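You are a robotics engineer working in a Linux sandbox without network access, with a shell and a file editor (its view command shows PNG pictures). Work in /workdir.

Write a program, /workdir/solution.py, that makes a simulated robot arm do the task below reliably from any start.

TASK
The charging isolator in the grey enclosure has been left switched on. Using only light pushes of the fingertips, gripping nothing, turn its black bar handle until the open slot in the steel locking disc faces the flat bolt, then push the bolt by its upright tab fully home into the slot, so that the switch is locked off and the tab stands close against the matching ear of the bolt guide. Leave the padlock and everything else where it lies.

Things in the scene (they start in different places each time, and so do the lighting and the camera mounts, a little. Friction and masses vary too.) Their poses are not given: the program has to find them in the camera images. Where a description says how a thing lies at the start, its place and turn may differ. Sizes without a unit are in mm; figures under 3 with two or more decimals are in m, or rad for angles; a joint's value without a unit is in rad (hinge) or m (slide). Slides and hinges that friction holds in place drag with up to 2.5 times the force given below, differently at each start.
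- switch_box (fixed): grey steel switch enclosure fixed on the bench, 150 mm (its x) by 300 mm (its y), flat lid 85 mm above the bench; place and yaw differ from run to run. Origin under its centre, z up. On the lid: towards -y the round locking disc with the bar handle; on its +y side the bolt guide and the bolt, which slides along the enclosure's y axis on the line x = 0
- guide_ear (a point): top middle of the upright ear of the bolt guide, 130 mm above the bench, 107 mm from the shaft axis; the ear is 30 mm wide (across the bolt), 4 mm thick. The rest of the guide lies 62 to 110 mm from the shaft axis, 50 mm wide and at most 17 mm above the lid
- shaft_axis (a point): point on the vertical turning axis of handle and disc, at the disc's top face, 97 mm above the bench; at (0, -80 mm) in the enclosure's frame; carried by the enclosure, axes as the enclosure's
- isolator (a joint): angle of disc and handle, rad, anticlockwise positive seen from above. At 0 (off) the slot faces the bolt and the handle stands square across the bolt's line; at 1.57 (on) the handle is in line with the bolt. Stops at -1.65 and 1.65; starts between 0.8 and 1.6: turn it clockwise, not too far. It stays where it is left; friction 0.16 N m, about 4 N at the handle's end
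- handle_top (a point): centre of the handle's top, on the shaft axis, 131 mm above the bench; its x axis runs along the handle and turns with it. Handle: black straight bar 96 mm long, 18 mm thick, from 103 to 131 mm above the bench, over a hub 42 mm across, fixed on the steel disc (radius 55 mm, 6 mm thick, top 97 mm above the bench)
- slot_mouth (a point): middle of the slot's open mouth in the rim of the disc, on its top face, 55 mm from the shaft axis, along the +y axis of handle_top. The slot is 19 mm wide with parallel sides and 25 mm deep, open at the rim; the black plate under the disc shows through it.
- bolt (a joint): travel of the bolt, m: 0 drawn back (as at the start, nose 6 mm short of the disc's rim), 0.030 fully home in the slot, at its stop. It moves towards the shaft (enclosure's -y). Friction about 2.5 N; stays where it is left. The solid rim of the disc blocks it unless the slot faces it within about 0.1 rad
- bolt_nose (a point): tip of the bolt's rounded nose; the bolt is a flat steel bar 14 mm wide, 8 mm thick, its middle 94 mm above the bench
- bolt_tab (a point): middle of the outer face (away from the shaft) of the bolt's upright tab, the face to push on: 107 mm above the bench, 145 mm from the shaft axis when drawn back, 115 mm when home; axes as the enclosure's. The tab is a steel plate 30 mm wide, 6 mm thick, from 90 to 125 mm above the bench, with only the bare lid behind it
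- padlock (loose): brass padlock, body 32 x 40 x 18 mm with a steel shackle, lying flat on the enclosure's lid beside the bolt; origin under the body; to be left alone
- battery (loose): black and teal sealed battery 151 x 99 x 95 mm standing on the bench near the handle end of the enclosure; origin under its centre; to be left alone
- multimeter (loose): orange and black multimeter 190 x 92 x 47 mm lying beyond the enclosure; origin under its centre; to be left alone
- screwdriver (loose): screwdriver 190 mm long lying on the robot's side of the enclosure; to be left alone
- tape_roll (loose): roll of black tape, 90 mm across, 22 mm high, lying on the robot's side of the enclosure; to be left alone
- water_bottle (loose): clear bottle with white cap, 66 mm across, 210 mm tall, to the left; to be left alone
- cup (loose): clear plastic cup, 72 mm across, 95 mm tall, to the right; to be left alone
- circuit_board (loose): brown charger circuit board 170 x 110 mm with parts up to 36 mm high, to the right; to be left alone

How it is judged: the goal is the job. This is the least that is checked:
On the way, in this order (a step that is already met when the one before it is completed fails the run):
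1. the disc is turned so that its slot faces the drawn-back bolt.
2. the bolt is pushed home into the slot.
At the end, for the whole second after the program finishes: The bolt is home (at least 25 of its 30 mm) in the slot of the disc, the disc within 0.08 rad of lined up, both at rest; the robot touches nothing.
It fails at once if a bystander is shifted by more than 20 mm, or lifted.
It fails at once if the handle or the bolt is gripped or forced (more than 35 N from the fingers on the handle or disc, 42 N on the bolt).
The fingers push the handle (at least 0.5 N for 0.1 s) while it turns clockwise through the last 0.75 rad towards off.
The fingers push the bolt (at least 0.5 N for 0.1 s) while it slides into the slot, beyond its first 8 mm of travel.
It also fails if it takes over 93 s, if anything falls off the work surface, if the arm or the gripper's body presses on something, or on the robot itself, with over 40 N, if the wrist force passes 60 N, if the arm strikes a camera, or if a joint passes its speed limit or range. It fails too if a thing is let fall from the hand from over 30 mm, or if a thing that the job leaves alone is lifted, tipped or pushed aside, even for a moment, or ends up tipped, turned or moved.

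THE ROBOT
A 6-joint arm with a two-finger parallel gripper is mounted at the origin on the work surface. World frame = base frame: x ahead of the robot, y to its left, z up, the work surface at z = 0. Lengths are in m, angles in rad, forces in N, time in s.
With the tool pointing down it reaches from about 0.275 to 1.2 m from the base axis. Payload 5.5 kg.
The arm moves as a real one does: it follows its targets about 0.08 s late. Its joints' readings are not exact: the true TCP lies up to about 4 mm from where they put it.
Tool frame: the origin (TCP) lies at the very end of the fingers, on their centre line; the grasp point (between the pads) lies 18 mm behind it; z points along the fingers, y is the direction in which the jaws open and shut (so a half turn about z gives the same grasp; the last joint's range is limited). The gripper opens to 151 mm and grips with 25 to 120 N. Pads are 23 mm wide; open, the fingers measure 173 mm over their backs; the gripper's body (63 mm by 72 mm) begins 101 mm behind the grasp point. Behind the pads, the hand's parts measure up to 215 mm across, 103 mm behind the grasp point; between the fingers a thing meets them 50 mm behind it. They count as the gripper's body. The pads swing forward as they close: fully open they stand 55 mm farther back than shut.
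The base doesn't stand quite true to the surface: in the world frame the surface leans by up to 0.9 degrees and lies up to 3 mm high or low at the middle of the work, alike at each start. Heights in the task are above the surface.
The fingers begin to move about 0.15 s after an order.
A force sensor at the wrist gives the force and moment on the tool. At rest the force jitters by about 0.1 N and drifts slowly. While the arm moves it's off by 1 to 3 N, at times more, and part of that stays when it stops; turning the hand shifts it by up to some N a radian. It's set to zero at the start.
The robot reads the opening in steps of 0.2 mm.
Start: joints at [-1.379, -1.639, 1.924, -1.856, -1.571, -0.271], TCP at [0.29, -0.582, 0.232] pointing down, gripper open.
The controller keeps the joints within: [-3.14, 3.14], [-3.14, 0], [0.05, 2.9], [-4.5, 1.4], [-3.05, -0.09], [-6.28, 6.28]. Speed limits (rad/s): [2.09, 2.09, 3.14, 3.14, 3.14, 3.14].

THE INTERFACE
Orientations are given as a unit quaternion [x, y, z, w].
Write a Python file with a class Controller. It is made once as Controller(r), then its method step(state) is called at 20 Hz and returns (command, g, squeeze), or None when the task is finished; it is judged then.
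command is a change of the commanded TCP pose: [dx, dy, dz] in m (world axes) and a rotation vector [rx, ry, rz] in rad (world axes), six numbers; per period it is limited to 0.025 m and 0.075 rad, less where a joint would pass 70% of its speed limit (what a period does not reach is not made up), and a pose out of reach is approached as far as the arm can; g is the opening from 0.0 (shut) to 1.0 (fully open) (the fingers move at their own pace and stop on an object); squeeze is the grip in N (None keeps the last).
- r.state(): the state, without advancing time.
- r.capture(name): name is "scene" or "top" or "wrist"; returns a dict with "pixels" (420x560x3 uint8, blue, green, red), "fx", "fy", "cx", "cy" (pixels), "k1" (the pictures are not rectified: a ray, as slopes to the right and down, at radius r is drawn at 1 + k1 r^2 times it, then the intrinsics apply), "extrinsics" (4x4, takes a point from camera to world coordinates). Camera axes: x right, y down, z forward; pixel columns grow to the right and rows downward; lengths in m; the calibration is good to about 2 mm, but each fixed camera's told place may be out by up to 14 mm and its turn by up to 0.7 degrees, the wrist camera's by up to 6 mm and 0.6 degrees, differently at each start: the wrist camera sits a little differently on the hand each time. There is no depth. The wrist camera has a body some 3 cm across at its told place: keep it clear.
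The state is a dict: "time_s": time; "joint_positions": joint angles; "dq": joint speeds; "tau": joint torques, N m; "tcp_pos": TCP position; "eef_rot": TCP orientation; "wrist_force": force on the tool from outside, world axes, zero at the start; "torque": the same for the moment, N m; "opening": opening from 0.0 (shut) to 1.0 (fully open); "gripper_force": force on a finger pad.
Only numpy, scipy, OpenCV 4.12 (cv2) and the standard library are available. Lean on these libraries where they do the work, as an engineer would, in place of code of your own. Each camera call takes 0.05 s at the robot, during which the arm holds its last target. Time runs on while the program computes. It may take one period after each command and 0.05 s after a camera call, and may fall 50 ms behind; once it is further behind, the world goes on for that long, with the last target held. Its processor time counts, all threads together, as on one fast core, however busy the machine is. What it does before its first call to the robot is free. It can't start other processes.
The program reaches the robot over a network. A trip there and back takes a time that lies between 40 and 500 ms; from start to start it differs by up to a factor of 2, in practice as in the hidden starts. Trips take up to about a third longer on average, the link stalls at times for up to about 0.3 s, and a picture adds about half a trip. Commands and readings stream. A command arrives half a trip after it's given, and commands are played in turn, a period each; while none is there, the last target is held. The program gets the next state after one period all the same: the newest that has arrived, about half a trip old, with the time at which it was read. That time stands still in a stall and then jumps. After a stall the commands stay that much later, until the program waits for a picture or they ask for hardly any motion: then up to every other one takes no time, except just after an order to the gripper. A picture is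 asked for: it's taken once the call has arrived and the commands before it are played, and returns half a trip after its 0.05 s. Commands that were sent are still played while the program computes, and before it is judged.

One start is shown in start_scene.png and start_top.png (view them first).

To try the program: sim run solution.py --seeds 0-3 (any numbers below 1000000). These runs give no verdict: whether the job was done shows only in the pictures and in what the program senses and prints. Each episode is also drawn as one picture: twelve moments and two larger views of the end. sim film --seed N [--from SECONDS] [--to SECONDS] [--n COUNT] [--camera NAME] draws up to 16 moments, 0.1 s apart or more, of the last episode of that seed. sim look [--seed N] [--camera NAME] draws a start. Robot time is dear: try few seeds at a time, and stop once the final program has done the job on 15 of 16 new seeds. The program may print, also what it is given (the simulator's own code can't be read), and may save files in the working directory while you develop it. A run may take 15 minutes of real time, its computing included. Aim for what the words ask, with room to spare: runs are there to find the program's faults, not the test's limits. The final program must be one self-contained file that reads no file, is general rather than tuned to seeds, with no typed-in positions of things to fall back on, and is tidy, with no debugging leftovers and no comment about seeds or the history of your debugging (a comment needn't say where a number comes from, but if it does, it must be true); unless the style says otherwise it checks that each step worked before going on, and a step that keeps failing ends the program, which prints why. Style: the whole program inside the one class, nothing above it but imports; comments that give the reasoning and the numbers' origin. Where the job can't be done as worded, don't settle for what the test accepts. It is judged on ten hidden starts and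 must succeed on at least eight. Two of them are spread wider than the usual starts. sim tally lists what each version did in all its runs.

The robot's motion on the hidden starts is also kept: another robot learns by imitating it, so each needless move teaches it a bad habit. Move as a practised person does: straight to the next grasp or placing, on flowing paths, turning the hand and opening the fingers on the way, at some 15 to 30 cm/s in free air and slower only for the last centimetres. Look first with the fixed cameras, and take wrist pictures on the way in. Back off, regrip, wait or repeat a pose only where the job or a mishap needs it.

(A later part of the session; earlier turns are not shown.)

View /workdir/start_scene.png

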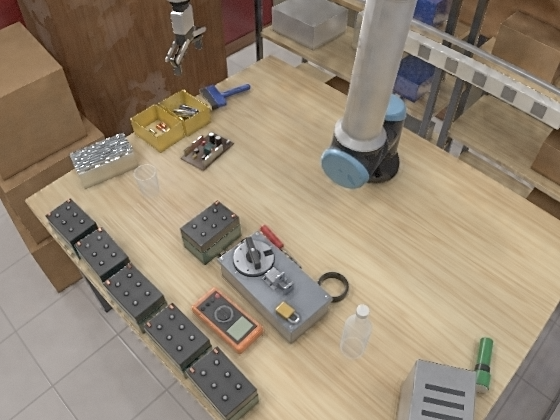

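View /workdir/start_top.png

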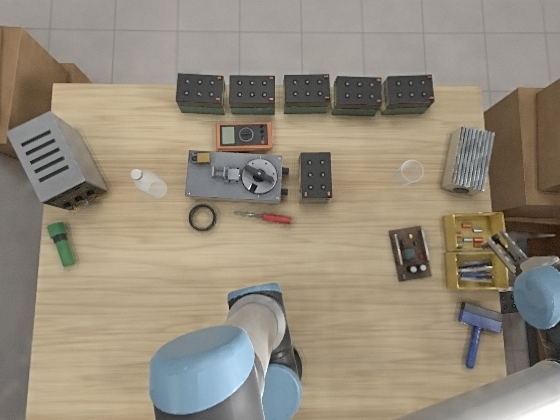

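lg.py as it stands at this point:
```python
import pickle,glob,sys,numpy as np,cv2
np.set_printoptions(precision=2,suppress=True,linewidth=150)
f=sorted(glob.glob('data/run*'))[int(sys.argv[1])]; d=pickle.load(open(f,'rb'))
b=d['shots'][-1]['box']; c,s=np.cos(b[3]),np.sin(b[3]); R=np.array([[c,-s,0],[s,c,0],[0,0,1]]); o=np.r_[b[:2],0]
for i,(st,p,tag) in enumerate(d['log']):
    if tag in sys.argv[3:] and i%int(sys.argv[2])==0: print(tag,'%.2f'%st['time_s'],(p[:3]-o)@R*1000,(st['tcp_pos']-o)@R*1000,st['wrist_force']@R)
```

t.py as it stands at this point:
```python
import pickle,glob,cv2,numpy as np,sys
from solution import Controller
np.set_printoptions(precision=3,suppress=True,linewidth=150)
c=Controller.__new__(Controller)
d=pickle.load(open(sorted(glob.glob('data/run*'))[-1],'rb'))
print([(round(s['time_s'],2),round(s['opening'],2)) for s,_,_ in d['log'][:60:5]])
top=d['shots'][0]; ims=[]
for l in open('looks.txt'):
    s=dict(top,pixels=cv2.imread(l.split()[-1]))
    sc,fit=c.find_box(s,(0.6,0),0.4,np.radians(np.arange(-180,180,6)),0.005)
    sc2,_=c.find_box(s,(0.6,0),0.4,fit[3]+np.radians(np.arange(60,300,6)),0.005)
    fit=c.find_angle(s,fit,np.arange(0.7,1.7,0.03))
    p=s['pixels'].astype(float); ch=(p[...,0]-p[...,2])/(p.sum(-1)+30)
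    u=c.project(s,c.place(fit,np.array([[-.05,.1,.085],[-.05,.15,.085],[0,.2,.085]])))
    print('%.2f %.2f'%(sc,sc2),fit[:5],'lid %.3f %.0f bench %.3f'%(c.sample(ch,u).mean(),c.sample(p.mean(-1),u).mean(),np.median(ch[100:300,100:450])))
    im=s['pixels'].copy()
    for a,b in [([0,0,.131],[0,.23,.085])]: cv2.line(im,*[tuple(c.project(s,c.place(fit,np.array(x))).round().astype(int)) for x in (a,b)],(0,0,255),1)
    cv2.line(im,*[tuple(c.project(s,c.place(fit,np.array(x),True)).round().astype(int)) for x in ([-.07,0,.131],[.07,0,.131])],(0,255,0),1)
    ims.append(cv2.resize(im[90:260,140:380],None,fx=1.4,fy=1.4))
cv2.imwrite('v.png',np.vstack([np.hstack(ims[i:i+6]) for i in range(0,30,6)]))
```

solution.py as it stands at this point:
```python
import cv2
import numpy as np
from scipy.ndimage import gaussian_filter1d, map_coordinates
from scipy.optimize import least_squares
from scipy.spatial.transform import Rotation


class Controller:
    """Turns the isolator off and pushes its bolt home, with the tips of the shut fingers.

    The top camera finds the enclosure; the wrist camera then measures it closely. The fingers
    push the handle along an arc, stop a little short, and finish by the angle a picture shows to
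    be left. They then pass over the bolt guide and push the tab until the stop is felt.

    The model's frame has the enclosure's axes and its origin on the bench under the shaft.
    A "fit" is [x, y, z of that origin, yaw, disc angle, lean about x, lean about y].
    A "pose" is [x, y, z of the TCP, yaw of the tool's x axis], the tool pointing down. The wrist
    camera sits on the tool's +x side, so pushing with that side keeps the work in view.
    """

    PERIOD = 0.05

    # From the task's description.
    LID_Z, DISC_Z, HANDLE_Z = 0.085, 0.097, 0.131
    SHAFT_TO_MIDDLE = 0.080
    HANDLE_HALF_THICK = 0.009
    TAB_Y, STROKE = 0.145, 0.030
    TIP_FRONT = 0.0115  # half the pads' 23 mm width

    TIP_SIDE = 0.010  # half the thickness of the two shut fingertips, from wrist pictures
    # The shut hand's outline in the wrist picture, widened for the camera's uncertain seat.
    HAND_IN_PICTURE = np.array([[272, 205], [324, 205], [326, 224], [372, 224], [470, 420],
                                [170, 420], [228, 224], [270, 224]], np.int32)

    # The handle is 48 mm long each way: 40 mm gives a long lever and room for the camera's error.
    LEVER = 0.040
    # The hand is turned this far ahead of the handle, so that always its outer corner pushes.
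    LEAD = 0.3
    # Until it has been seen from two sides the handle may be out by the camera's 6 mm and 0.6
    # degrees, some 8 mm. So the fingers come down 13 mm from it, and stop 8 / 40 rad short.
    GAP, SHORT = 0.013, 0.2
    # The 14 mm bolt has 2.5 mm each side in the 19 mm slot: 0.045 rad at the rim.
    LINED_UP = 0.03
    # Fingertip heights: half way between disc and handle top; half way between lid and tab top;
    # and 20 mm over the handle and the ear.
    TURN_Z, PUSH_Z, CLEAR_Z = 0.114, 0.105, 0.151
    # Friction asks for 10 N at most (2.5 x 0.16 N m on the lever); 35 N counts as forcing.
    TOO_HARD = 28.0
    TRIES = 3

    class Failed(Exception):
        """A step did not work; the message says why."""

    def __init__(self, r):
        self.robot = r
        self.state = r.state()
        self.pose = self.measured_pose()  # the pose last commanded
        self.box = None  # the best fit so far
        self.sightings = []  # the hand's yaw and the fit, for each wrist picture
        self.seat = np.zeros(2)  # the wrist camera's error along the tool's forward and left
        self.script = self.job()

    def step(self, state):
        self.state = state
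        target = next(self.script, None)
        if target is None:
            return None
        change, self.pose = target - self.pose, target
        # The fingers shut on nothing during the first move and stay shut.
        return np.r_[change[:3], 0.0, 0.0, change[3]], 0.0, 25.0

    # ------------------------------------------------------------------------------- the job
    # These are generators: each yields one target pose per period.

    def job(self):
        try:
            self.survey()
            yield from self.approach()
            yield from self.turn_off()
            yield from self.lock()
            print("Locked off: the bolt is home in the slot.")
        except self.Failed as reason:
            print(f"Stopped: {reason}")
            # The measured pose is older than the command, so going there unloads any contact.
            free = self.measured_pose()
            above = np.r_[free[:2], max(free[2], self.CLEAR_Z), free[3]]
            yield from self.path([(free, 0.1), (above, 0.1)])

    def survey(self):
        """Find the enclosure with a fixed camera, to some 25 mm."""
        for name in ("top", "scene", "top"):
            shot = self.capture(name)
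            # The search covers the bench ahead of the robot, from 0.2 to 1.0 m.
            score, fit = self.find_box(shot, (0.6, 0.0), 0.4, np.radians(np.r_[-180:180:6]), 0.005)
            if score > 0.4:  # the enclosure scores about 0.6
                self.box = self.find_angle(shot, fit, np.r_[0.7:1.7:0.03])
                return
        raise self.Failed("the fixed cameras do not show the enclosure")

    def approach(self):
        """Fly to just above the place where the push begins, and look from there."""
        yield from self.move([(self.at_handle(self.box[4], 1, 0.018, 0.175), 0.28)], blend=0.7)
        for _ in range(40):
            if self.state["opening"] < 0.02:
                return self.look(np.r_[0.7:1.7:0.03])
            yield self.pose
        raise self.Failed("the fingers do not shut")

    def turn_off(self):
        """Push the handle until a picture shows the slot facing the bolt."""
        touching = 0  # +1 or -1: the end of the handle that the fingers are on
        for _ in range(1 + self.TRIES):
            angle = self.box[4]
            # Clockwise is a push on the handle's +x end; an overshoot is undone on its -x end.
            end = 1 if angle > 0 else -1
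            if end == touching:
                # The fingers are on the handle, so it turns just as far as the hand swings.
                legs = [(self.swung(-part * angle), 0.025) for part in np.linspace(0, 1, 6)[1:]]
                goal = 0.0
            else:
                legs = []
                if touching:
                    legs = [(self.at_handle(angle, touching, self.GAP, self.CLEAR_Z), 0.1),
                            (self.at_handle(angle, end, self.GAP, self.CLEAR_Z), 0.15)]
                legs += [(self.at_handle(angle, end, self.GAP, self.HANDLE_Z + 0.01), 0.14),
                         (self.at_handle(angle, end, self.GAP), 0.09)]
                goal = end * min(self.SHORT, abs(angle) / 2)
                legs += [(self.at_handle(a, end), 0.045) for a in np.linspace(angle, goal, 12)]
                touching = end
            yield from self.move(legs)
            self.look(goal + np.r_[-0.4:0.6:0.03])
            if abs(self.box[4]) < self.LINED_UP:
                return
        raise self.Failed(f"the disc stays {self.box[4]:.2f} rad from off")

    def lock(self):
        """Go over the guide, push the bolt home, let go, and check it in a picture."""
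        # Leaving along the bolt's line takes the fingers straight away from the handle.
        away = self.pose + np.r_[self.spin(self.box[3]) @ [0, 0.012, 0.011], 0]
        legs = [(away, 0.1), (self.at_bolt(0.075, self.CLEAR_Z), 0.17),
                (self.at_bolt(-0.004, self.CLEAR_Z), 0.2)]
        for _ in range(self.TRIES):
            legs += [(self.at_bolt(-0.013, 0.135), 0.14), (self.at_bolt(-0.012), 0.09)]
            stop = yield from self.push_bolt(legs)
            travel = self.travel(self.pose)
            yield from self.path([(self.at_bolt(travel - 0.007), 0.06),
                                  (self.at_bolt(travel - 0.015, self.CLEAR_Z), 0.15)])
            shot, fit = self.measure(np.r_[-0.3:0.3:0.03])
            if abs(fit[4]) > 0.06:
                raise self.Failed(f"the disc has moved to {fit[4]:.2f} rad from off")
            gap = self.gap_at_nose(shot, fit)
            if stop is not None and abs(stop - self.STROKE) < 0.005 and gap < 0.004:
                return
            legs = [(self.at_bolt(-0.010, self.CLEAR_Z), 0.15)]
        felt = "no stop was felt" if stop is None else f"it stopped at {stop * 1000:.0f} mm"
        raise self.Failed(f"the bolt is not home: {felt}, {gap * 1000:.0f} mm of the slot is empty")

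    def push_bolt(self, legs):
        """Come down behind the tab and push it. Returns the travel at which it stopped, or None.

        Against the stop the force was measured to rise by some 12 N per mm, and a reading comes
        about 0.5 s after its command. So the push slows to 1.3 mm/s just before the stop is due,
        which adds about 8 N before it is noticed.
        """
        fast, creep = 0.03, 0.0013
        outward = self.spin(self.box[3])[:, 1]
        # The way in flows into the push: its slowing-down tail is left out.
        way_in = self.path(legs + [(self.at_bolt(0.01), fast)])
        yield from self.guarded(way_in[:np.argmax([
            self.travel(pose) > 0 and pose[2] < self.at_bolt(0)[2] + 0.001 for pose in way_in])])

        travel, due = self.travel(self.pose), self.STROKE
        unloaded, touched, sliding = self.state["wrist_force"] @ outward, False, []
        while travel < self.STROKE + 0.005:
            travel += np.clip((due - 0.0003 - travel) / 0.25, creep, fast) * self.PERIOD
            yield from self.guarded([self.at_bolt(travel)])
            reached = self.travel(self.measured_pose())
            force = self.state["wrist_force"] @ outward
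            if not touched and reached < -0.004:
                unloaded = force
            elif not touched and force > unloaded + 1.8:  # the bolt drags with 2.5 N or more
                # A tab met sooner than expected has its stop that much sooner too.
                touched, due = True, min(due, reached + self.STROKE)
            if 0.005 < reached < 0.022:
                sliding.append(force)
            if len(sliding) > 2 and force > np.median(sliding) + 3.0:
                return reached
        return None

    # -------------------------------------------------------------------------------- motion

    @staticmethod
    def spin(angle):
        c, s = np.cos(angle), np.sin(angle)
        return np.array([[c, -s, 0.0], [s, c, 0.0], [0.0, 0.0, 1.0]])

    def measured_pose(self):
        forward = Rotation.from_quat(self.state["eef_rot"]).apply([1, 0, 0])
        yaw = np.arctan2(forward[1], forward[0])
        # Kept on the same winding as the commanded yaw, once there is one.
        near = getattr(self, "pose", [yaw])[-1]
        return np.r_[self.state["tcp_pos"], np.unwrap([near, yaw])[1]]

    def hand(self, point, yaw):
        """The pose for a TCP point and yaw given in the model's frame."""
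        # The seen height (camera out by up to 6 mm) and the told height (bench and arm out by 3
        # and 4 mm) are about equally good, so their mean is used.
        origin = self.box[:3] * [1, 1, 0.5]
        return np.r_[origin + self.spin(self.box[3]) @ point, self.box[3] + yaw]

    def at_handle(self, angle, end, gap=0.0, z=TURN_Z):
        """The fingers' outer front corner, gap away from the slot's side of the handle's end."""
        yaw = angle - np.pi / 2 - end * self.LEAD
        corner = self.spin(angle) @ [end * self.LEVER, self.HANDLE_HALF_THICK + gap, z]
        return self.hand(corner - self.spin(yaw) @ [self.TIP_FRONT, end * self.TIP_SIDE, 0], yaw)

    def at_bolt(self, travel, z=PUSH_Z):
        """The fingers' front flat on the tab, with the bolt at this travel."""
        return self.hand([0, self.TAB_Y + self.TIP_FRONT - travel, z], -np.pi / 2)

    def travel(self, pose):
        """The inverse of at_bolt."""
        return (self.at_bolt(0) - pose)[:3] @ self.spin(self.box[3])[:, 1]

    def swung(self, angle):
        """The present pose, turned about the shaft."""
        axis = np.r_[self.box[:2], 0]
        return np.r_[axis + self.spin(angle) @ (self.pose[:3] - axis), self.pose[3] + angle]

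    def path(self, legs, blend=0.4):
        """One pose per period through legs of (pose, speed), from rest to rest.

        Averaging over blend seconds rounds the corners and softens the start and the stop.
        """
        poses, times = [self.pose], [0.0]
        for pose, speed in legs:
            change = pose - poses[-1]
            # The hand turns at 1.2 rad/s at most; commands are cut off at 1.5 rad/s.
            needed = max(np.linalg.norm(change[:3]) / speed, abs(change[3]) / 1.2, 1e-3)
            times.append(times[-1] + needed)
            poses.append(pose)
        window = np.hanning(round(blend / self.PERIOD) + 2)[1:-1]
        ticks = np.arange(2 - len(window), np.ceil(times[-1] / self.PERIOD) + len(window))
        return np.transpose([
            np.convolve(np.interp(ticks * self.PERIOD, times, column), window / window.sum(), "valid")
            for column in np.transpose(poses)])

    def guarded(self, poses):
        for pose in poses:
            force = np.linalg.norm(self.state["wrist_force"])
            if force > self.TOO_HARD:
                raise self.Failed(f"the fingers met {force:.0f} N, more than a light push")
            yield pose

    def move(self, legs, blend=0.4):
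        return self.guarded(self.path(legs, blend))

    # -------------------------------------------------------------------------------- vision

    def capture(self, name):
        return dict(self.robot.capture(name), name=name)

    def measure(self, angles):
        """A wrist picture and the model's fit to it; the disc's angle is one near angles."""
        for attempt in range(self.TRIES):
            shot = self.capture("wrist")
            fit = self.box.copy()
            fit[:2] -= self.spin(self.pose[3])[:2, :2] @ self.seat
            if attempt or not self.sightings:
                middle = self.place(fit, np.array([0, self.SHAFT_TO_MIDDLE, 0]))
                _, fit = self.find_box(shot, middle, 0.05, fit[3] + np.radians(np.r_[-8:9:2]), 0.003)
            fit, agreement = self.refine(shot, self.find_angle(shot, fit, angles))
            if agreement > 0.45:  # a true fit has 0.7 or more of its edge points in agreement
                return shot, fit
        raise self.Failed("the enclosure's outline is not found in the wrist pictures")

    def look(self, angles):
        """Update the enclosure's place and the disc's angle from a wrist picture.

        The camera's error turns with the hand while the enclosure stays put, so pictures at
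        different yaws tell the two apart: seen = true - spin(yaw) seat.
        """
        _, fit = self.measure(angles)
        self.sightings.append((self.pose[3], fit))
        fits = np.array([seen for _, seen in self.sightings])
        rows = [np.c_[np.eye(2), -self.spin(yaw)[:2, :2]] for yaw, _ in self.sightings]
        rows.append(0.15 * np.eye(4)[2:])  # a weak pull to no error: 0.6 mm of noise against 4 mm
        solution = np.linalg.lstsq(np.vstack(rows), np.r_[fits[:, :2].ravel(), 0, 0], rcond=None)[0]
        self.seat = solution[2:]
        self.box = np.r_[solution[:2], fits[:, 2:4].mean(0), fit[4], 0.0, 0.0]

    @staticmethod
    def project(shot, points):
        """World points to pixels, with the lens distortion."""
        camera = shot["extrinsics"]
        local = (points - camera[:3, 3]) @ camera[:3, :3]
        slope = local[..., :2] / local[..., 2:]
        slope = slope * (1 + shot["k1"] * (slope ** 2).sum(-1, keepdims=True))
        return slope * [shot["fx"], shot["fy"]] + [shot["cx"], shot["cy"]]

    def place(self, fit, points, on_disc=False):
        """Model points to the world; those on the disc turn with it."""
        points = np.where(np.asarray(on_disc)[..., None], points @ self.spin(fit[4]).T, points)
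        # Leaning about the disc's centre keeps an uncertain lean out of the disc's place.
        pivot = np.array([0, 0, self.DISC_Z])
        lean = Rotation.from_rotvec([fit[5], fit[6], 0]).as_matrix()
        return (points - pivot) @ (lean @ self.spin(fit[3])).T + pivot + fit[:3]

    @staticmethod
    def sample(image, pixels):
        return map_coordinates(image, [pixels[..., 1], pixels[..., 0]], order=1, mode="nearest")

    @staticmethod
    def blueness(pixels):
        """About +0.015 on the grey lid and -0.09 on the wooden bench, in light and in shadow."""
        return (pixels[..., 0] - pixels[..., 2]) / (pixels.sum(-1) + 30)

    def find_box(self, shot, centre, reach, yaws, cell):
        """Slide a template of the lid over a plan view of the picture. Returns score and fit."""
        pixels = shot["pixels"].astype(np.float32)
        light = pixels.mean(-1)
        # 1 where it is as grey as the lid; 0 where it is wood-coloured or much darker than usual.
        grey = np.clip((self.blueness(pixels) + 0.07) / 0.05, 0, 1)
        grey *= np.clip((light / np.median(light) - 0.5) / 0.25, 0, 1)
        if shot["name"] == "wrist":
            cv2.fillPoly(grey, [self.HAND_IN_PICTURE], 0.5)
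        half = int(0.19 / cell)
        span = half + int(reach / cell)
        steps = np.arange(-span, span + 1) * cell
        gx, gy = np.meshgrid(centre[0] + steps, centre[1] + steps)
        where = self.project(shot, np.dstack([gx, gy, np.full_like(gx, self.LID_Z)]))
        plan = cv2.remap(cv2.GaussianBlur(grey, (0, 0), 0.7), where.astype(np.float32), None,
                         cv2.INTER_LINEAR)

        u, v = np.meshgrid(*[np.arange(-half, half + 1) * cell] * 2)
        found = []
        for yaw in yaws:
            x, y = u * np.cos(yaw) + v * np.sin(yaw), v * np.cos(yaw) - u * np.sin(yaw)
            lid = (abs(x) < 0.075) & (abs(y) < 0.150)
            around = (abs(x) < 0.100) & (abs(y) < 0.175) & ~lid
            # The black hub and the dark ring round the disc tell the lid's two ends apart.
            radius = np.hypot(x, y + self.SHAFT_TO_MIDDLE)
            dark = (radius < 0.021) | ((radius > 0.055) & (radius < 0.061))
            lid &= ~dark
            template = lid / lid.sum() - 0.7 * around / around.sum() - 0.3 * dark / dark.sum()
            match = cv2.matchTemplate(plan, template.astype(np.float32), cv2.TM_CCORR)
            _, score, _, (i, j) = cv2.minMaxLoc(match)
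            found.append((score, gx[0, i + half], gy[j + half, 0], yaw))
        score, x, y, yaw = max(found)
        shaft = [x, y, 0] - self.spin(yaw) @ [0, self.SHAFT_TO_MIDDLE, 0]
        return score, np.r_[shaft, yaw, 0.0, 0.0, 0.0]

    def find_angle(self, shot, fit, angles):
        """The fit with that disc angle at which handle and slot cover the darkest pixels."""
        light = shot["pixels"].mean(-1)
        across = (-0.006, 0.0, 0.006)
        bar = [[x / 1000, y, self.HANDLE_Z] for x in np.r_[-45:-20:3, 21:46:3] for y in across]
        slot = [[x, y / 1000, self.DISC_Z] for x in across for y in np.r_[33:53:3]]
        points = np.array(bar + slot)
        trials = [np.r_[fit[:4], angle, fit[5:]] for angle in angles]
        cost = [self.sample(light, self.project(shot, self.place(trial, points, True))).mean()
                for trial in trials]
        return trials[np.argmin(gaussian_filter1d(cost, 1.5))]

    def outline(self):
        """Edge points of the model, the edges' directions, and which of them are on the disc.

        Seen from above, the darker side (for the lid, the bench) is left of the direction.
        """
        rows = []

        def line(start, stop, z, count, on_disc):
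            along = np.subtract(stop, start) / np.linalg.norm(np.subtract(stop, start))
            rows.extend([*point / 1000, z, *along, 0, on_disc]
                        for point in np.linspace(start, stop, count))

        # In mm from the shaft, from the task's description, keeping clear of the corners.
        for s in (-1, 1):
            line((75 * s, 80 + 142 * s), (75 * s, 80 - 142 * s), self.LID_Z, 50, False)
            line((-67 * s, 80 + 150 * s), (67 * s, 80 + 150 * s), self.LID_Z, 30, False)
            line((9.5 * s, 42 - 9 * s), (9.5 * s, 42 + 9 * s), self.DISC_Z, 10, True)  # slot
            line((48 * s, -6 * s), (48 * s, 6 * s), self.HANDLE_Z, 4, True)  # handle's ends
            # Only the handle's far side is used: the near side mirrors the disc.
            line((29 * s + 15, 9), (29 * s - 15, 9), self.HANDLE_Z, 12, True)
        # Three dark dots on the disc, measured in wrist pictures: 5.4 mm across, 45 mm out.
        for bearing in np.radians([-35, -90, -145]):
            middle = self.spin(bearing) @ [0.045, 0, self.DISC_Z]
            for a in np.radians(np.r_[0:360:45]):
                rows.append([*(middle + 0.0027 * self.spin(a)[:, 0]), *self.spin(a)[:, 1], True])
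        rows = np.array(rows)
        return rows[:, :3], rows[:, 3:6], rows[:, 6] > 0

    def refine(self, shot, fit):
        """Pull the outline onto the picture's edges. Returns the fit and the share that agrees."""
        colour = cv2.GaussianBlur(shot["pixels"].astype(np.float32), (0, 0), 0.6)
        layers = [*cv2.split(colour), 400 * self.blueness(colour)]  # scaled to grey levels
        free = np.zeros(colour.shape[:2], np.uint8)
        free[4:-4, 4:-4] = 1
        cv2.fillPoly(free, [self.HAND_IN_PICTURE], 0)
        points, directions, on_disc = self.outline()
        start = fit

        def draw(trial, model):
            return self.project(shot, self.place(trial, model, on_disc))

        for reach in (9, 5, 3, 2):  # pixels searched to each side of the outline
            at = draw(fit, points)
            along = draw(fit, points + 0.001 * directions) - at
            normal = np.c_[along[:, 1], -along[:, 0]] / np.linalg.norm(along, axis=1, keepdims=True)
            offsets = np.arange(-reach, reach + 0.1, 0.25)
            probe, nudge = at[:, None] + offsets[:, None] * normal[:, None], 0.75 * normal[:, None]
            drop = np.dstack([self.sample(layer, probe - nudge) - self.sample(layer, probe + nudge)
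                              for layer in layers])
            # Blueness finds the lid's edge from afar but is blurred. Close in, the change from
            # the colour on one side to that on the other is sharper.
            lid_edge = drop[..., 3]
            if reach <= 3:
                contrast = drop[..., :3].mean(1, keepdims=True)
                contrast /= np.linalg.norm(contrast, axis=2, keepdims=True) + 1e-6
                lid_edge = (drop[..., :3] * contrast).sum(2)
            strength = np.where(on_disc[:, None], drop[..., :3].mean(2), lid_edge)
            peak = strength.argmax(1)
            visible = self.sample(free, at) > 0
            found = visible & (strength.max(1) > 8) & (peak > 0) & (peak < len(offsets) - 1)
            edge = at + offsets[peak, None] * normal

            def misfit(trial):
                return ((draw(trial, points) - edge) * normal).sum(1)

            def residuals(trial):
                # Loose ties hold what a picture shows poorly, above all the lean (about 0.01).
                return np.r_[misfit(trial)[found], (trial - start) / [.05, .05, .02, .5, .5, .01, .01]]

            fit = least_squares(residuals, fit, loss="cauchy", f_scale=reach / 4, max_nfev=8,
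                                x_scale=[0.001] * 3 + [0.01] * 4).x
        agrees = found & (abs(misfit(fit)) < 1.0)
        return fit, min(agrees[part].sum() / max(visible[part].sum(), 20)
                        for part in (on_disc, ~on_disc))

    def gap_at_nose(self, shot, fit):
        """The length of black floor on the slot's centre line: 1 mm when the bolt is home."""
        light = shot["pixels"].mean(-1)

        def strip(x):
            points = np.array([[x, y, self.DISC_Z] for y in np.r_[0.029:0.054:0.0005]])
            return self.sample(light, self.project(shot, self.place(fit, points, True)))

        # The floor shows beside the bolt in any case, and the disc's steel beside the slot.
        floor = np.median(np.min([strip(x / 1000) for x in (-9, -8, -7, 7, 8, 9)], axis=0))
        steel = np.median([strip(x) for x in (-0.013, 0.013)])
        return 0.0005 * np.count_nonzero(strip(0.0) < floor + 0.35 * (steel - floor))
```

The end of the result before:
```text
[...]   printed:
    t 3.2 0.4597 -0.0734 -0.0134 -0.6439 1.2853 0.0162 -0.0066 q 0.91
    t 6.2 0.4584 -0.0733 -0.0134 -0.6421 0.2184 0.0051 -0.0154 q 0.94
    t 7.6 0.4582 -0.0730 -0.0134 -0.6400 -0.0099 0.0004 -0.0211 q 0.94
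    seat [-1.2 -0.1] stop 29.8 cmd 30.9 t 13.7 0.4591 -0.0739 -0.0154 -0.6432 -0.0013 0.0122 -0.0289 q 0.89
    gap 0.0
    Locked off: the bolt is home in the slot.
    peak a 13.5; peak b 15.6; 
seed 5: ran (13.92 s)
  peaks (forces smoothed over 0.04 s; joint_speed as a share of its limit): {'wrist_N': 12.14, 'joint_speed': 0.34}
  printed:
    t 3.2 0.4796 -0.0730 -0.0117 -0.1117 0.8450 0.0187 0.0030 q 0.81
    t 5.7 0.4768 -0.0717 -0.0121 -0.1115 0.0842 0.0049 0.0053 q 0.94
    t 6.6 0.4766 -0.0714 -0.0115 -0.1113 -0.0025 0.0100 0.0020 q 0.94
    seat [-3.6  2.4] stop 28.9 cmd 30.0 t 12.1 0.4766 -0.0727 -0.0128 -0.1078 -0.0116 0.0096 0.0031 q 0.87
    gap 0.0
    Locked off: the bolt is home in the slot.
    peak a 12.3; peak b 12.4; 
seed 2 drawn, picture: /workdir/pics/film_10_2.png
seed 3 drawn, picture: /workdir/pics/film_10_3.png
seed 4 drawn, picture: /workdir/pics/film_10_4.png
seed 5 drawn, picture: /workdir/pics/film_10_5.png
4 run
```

```bash
cd /workdir; cat > fin.py <<'E'
import pickle,glob,cv2,numpy as np,sys
n=int(sys.argv[1]); ims=[]
for f in sorted(glob.glob('data/run*'))[-n:]:
    d=pickle.load(open(f,'rb')); ims.append(cv2.resize(d['shots'][-1]['pixels'][10:240,215:385],None,fx=2.5,fy=2.5,interpolation=cv2.INTER_CUBIC))
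while len(ims)%4: ims.append(ims[0]*0)
cv2.imwrite('v.png',np.vstack([np.hstack(ims[i:i+4]) for i in range(0,len(ims),4)]))
E
python3 fin.py 4; python3 lg.py -1 2 b; python3 lg.py -4 3 a | tail -32
```

View /workdir/v.png

```text
b 8.40 [ 35.27  22.   107.77] [ 34.99  22.21 107.16] [-1.33 10.97 -2.08]
b 8.50 [ 35.18  24.94 110.42] [ 35.02  22.19 107.19] [-1.31 10.86 -2.07]
b 8.60 [ 33.63  31.7  115.83] [ 35.02  22.19 107.18] [-1.12 10.77 -2.2 ]
b 8.71 [ 28.54  41.84 122.52] [ 34.99  22.2  107.17] [-1.25 10.7  -2.1 ]
b 8.81 [ 20.28  53.85 129.32] [ 34.94  22.28 107.21] [-1.02 10.33 -3.  ]
b 8.90 [ 11.26  66.53 136.  ] [ 34.89  22.39 107.29] [-0.5   8.82 -4.98]
b 8.97 [  4.06  80.72 141.31] [ 34.87  22.99 108.18] [ 0.17  0.47 -0.82]
b 9.07 [  0.61  97.94 143.85] [ 34.67  26.87 111.9 ] [ 0.42 -0.17 -0.09]
b 9.21 [  0.   117.44 144.3 ] [ 30.54  38.   120.02] [0.46 0.77 1.  ]
b 9.30 [  0.   137.12 144.01] [ 24.14  48.4  126.27] [0.61 1.13 0.06]
b 9.38 [ -0.   153.94 141.12] [ 16.85  58.74 131.94] [-0.27  0.84  0.36]
b 9.49 [  0.   164.42 133.72] [  7.84  73.1  138.66] [-0.52  0.72  0.41]
b 9.59 [  0.   168.39 123.91] [  2.42  88.72 142.71] [-1.11 -0.34  1.38]
b 9.70 [ -0.   169.   114.51] [  0.37 108.69 144.33] [-0.47 -0.15  0.71]
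b 9.79 [  0.   168.56 106.09] [  0.13 126.68 144.35] [0.79 0.09 0.63]
b 9.87 [ -0.   167.25 100.45] [  0.14 140.89 143.6 ] [-0.28  0.47  1.17]
b 9.99 [ -0.   164.85  98.47] [  0.27 159.27 138.08] [-0.23  1.25  1.4 ]
b 10.09 [  0.  161.9  98.3] [  0.15 166.58 129.28] [-0.39  1.03 -0.07]
b 10.12 [  0.  158.9  98.3] [  0.13 167.5  126.82] [-0.37  1.27 -0.2 ]
b 10.18 [  0.  155.9  98.3] [  0.02 168.73 120.27] [-0.75  1.46  0.29]
b 10.28 [  0.  152.9  98.3] [ -0.02 168.85 111.21] [-0.12  0.48 -0.07]
b 10.49 [  0.  149.9  98.3] [ -0.17 166.05  99.26] [-0.19  0.47 -0.21]
b 10.59 [ -0.  146.9  98.3] [ -0.13 163.39  98.25] [-0.4   0.7  -0.34]
b 10.64 [ -0.  143.9  98.3] [ -0.06 161.96  98.25] [-0.14  0.67 -0.14]
b 10.74 [ -0.  140.9  98.3] [ -0.   158.96  98.29] [-0.26  0.27 -0.36]
b 10.89 [ -0.  137.9  98.3] [ -0.02 154.79  98.36] [-0.59  5.33 -1.28]
b 11.00 [  0.  134.9  98.3] [ -0.03 151.55  98.35] [ 0.03  5.68 -1.91]
b 11.10 [  0.   132.08  98.3 ] [ -0.06 148.55  98.33] [-0.36  5.39 -2.19]
b 11.14 [ -0.   130.18  98.3 ] [ -0.05 147.3   98.32] [ 0.13  5.3  -2.06]
b 11.24 [  0.   128.96  98.3 ] [ -0.08 144.29  98.29] [-0.6   4.88 -2.44]
b 11.36 [  0.   128.18  98.3 ] [ -0.13 140.79  98.25] [-0.37  4.95 -2.81]
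b 11.44 [ -0.   127.69  98.3 ] [ -0.13 138.27  98.23] [-0.42  5.49 -2.93]
b 11.54 [ -0.   127.37  98.3 ] [ -0.14 135.27  98.23] [-0.42  5.43 -3.88]
b 11.70 [ -0.   127.16  98.3 ] [ -0.18 131.23  98.18] [ 0.13  5.25 -4.16]
b 11.76 [ -0.   127.03  98.3 ] [ -0.18 130.28  98.19] [ 0.14  5.34 -3.84]
b 11.86 [  0.  126.9  98.3] [ -0.19 129.1   98.18] [ 0.37  5.11 -3.69]
b 12.00 [ -0.   126.77  98.3 ] [ -0.2  128.13  98.16] [ 0.49  5.13 -3.83]
b 12.10 [  0.   126.64  98.3 ] [ -0.2  127.67  98.17] [ 0.39  5.16 -3.99]
b 12.20 [  0.   126.51  98.3 ] [ -0.21 127.35  98.15] [ 0.29  5.38 -3.98]
b 12.29 [ -0.   126.38  98.3 ] [ -0.23 127.27  98.14] [ 0.41  5.37 -4.33]
b 12.39 [  0.   126.25  98.3 ] [ -0.23 127.1   98.14] [ 0.21  5.35 -3.81]
b 12.50 [ -0.   126.12  98.3 ] [ -0.22 126.93  98.15] [ 0.15  5.42 -3.87]
b 12.59 [  0.   125.99  98.3 ] [ -0.22 126.82  98.16] [ 0.2   5.56 -3.89]
b 12.69 [ -0.   125.86  98.3 ] [ -0.21 126.76  98.16] [ 0.25  6.82 -4.22]
b 12.78 [  0.   125.73  98.3 ] [ -0.22 126.74  98.17] [ 0.23  7.89 -4.65]
b 12.88 [  0.  125.6  98.3] [ -0.21 126.7   98.19] [ 0.39  8.95 -4.91]
b 12.98 [ -0.   126.03  98.3 ] [ -0.26 126.67  98.19] [ 0.37 10.35 -5.1 ]
b 13.11 [  0.   128.2   99.08] [ -0.21 126.63  98.21] [ 0.46 11.52 -5.9 ]
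b 13.21 [  0.   131.87 103.93] [ -0.23 126.57  98.24] [ 0.52 13.   -6.08]
b 13.29 [ -0.   135.27 114.8 ] [ -0.24 126.55  98.24] [ 0.42 14.03 -6.5 ]
b 13.38 [  0.   137.85 128.52] [ -0.22 126.56  98.25] [ 0.23 13.87 -6.45]
b 13.47 [  0.   139.69 139.08] [ -0.27 126.8   98.21] [ 0.46  7.24 -5.33]
b 13.58 [  0.   140.48 143.63] [ -0.19 128.45  99.4 ] [-0.45  0.97 -0.6 ]
b 13.68 [  0.  140.6 144.3] [ -0.3  131.9  104.63] [-1.24  1.19 -1.01]
a 1.38 [ -81.75 -324.19  212.26] [ -98.   -423.6   222.13] [ 0.63 -1.15 -1.12]
a 1.52 [ -74.96 -282.94  208.18] [ -91.58 -384.59  218.28] [ 0.97  0.59 -0.78]
a 1.61 [ -68.17 -241.7   204.1 ] [ -87.73 -361.03  215.95] [ 0.56 -0.77  0.01]
a 1.82 [ -61.38 -200.45  200.02] [ -78.83 -307.05  210.65] [ 0.44 -1.9  -0.6 ]
a 1.98 [ -54.59 -159.2   195.94] [ -72.32 -267.8   206.71] [-0.81  0.01 -1.1 ]
a 2.13 [ -47.8  -117.96  191.85] [ -65.15 -224.22  202.4 ] [-0.17  0.25 -0.35]
a 2.23 [-41.01 -76.71 187.77] [ -60.65 -196.72  199.65] [-0.71  0.5  -0.57]
a 2.41 [-34.23 -35.47 183.69] [ -52.7  -148.63  194.94] [-0.86  0.46  0.05]
a 2.57 [-27.72   4.07 179.78] [ -45.52 -105.1   190.64] [ 0.19 -0.52  0.69]
a 2.67 [-22.75  34.27 176.79] [-40.64 -75.3  187.66] [-0.8  -0.25 -0.66]
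a 2.87 [-20.31  49.06 175.32] [-32.02 -22.82 182.47] [-0.6   0.1   0.09]
a 3.02 [-19.79  52.26 175.01] [-25.65  16.28 178.61] [ 0.72  0.39 -0.39]
a 3.67 [-20.02  52.1  174.05] [-19.77  52.32 175.01] [ 0.47 -0.32  0.21]
a 3.83 [-22.54  49.74 164.13] [-19.77  52.31 175.02] [ 0.6  -0.25  0.25]
a 3.95 [-26.96  45.6  145.72] [-19.81  52.27 174.89] [ 0.49 -0.14  0.34]
a 4.12 [-29.2   43.5  129.41] [-20.56  51.32 171.15] [ 0.13 -0.35  1.59]
a 4.22 [-28.91  43.18 116.68] [-22.72  49.26 162.54] [0.29 0.42 0.93]
a 4.39 [-25.32  42.09 110.68] [-27.53  45.04 142.27] [-0.53 -0.72 -0.25]
a 4.58 [-19.09  40.55 110.18] [-29.31  43.32 123.65] [-0.1   0.55  0.23]
a 4.72 [-12.54  40.59 110.18] [-28.12  42.88 113.65] [ 0.5  -0.16  0.02]
a 4.73 [ -5.87  41.2  110.18] [-27.77  42.76 112.9 ] [ 0.46  0.23 -0.  ]
a 5.02 [  0.83  40.82 110.18] [-17.43  40.35 110.2 ] [ 0.49  0.21 -0.56]
a 5.17 [  7.38  39.36 110.18] [-13.77  40.52 110.19] [-0.31 -0.66 -0.48]
a 5.32 [ 13.6   36.83 110.18] [ -7.63  41.7  110.05] [-6.96  8.42  5.66]
a 5.47 [ 19.28  33.35 110.18] [ -0.73  42.02 110.15] [-4.11 12.99  4.99]
a 5.62 [ 23.05  30.41 110.18] [  6.33  40.9  110.13] [-1.06 15.53  2.02]
a 5.74 [ 23.84  29.73 110.18] [ 11.34  39.23 110.12] [ 1.97 15.6   0.22]
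a 6.52 [ 23.98  29.61 110.18] [ 24.29  30.86 110.34] [ 6.94 12.48 -3.64]
a 6.63 [ 25.38  28.36 110.18] [ 24.29  30.85 110.32] [ 7.12 12.61 -3.8 ]
a 6.78 [ 27.91  25.85 110.18] [ 24.32  30.84 110.31] [ 7.32 12.63 -3.77]
a 6.91 [ 30.02  23.43 110.18] [ 24.97  30.33 110.36] [ 6.8  13.46 -3.7 ]
a 7.11 [ 30.73  22.55 110.18] [ 27.97  27.49 110.35] [ 8.07 12.54 -3.65]
```

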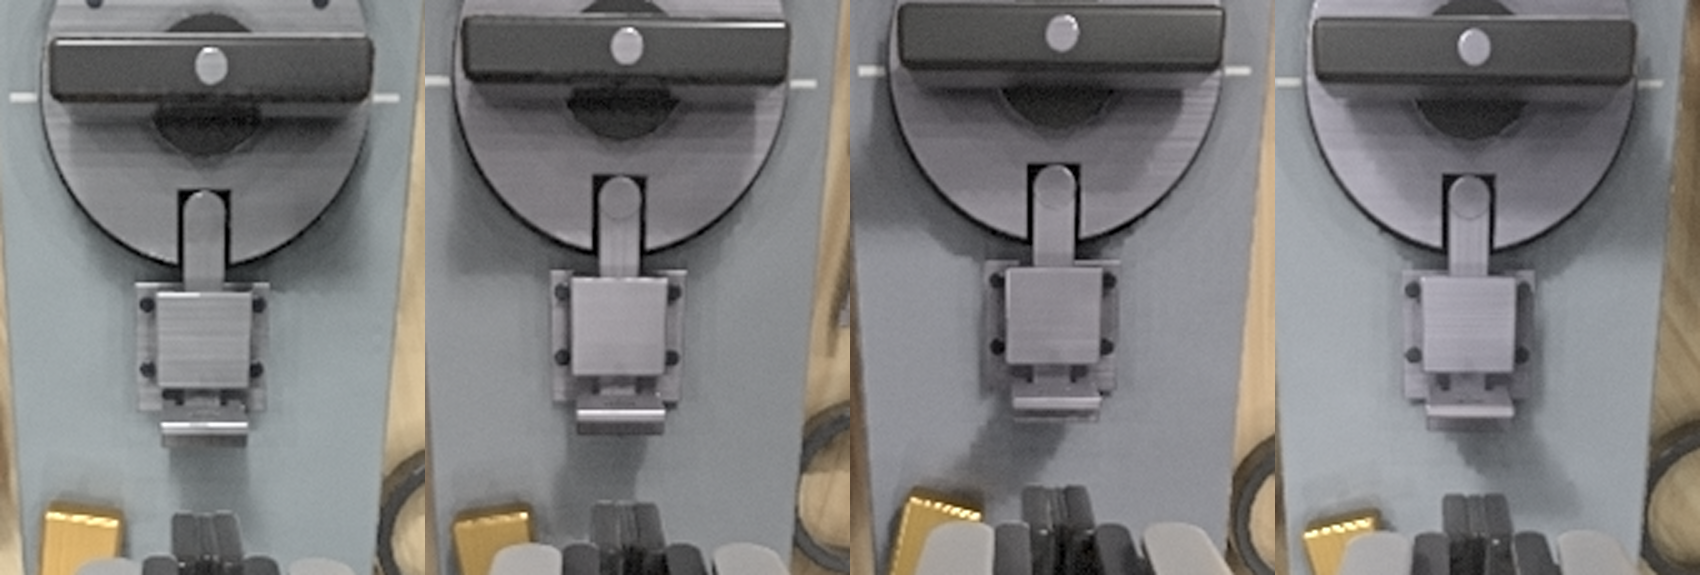

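```bash
cd /workdir; python3 - <<'E'
s=open('solution.py').read()
def rep(a,b):
    global s
    assert s.count(a)==1,a
    s=s.replace(a,b)
rep("""                self.box = self.find_angle(shot, fit, np.r_[0.7:1.7:0.03])
                return
""","""                # The lid looks much the same from both ends; the black handle settles it.
                other_end = self.place(fit, np.array([0, 2 * self.SHAFT_TO_MIDDLE, 0]))
                reverse = np.r_[other_end, fit[3] - np.copysign(np.pi, fit[3]), fit[4:]]
                _, self.box = min((self.find_angle(shot, way, np.r_[0.7:1.7:0.03])
                                   for way in (fit, reverse)), key=lambda found: found[0])
                return
""")
rep("""self.refine(shot, self.find_angle(shot, fit, angles))""","""self.refine(shot, self.find_angle(shot, fit, angles)[1])""")
rep('''"""The fit with that disc angle at which handle and slot cover the darkest pixels."""''','''"""Turn handle and slot onto the darkest pixels. Returns their brightness and the fit."""''')
rep("""        return trials[np.argmin(gaussian_filter1d(cost, 1.5))]""","""        best = np.argmin(gaussian_filter1d(cost, 1.5))
        return cost[best], trials[best]""")
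rep("# The black hub and the dark ring round the disc tell the lid's two ends apart.","# The hub and the ring round the disc are dark.")
rep("""    # The handle is 48 mm long each way: 40 mm gives a long lever and room for the camera's error.
    LEVER = 0.040""","""    # The fingers' outer corner pushes 5 mm inside the handle's end. Should it land beyond the
    # end, the rest of their 20 mm front is still on the handle.
    LEVER = 0.043""")
rep("stop 8 / 40 rad short.","stop about 8 / 43 rad short.")
rep("# Friction asks for 10 N at most (2.5 x 0.16 N m on the lever); 35 N counts as forcing.","# The stiffest handle asks for about 10 N (2.5 x 0.16 N m on the lever); 35 N is forcing it.")
rep("centre line: 1 mm when the bolt is home.","centre line: next to none with the bolt home.")
rep("""        self.pose = self.measured_pose()  # the pose last commanded
""","""        self.pose = self.measured_pose()  # the pose last commanded
""")
rep("""        yaw = np.arctan2(forward[1], forward[0])
        # Kept on the same winding as the commanded yaw, once there is one.
        near = getattr(self, "pose", [yaw])[-1]
        return np.r_[self.state["tcp_pos"], np.unwrap([near, yaw])[1]]""","""        return np.r_[self.state["tcp_pos"], np.arctan2(forward[1], forward[0])]""")
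rep("""            free = self.measured_pose()
""","""            free = self.measured_pose()
            free[3] = np.unwrap([self.pose[3], free[3]])[1]
""")
rep("""        yield from self.guarded(way_in[:np.argmax([
            self.travel(pose) > 0 and pose[2] < self.at_bolt(0)[2] + 0.001 for pose in way_in])])
""","""        before_tab = [i for i, pose in enumerate(way_in) if self.travel(pose) < 0]
        yield from self.guarded(way_in[:before_tab[-1] + 1])
""")
open('solution.py','w').write(s)
E
cat > t.py <<'E'
import pickle,glob,cv2,numpy as np,sys
from solution import Controller
c=Controller.__new__(Controller)
top=pickle.load(open(sorted(glob.glob('data/run*'))[1],'rb'))['shots'][0]
for l in open('looks.txt'):
    s=dict(top,pixels=cv2.imread(l.split()[-1])); c.capture=lambda n:s
    c.survey(); fit=c.box
    rev=np.r_[c.place(fit,np.array([0,.16,0])),fit[3]+np.pi,0,0,0]
    print('%.2f %.0f/%.0f'%(fit[3],c.find_angle(s,fit,np.r_[.7:1.7:.03])[0],c.find_angle(s,rev,np.r_[.7:1.7:.03])[0]),end='; ')
print()
for f in sorted(glob.glob('data/run*'))[-4:]:
    d=pickle.load(open(f,'rb')); print([c.gap_at_nose(s,s['fit']) for s in d['shots'][1:]])
E
python3 t.py
cat solution.py devtail.py > dev.py
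# fault injection: overshoot the handle, and let go of the bolt early the first time
(cat dev.py; cat <<'E'
Dev = Controller
class Controller(Dev):
    SHORT=-0.2; n=0
    def turn_off(self):
        g=super().turn_off(); yield next(g); self.SHORT=0.2; yield from g
    def push_bolt(self,legs):
        self.n+=1
        if self.n>1: return (yield from super().push_bolt(legs))
        for p in super().push_bolt(legs):
            if p[2]<0.11 and 0.018<self.travel(p)<0.03 and abs(p[3]-self.at_bolt(0)[3])<.01: return None
            yield p
E
) > fault.py; sim run fault.py --seeds 6-6
```

```text
-0.10 73/100; -0.52 68/108; 0.42 65/110; -0.42 65/97; -0.42 83/98; 0.10 108/139; 0.52 72/98; -0.31 71/96; -0.21 63/98; 0.10 70/108; 0.10 76/109; 0.10 71/110; 0.10 106/124; -0.10 59/103; -0.10 64/97; 0.21 71/108; 0.10 81/108; 0.73 61/103; 0.10 75/118; -0.21 79/99; -0.63 75/92; 0.31 94/111; 0.00 70/110; 0.31 74/100; 0.52 67/106; 0.21 57/97; 0.00 73/102; -0.31 55/94; 0.00 63/102; 0.31 89/108; 
[np.float64(0.022), np.float64(0.0165), np.float64(0.0165), np.float64(0.0)]
[np.float64(0.022), np.float64(0.013000000000000001), np.float64(0.012), np.float64(0.0)]
[np.float64(0.0225), np.float64(0.008), np.float64(0.0095), np.float64(0.0)]
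[np.float64(0.022), np.float64(0.0105), np.float64(0.0105), np.float64(0.0)]
seed 6: ran (23.17 s)
  peaks (forces smoothed over 0.04 s; joint_speed as a share of its limit): {'wrist_N': 10.83, 'joint_speed': 0.42}
  printed:
    t 3.0 0.5780 -0.0618 -0.0023 0.3578 1.5890 0.0117 0.0007 q 0.93
    t 6.5 0.5759 -0.0603 -0.0016 0.3544 -0.2216 0.0251 -0.0249 q 0.79
    t 9.0 0.5761 -0.0612 -0.0021 0.3589 -0.1251 0.0210 -0.0162 q 0.88
    t 10.0 0.5763 -0.0614 -0.0018 0.3584 -0.0005 0.0194 -0.0102 q 0.92
    t 13.9 0.5768 -0.0616 -0.0058 0.3645 0.0006 0.0058 -0.0225 q 0.85
    gap 0.0135
    seat [-0.3  1.7] stop 17.0 cmd 28.2 t 17.3 0.5768 -0.0616 -0.0056 0.3648 -0.0010 0.0017 -0.0234 q 0.87
    gap 0.002
    seat [-0.3  1.7] stop 27.5 cmd 29.4 t 21.3 0.5768 -0.0617 -0.0052 0.3650 -0.0015 -0.0043 -0.0249 q 0.88
    gap 0.0
    Locked off: the bolt is home in the slot.
    peak a 11.9; peak b 7.9; 
seed 6 drawn, picture: /workdir/pics/film_11_6.png
1 run
```

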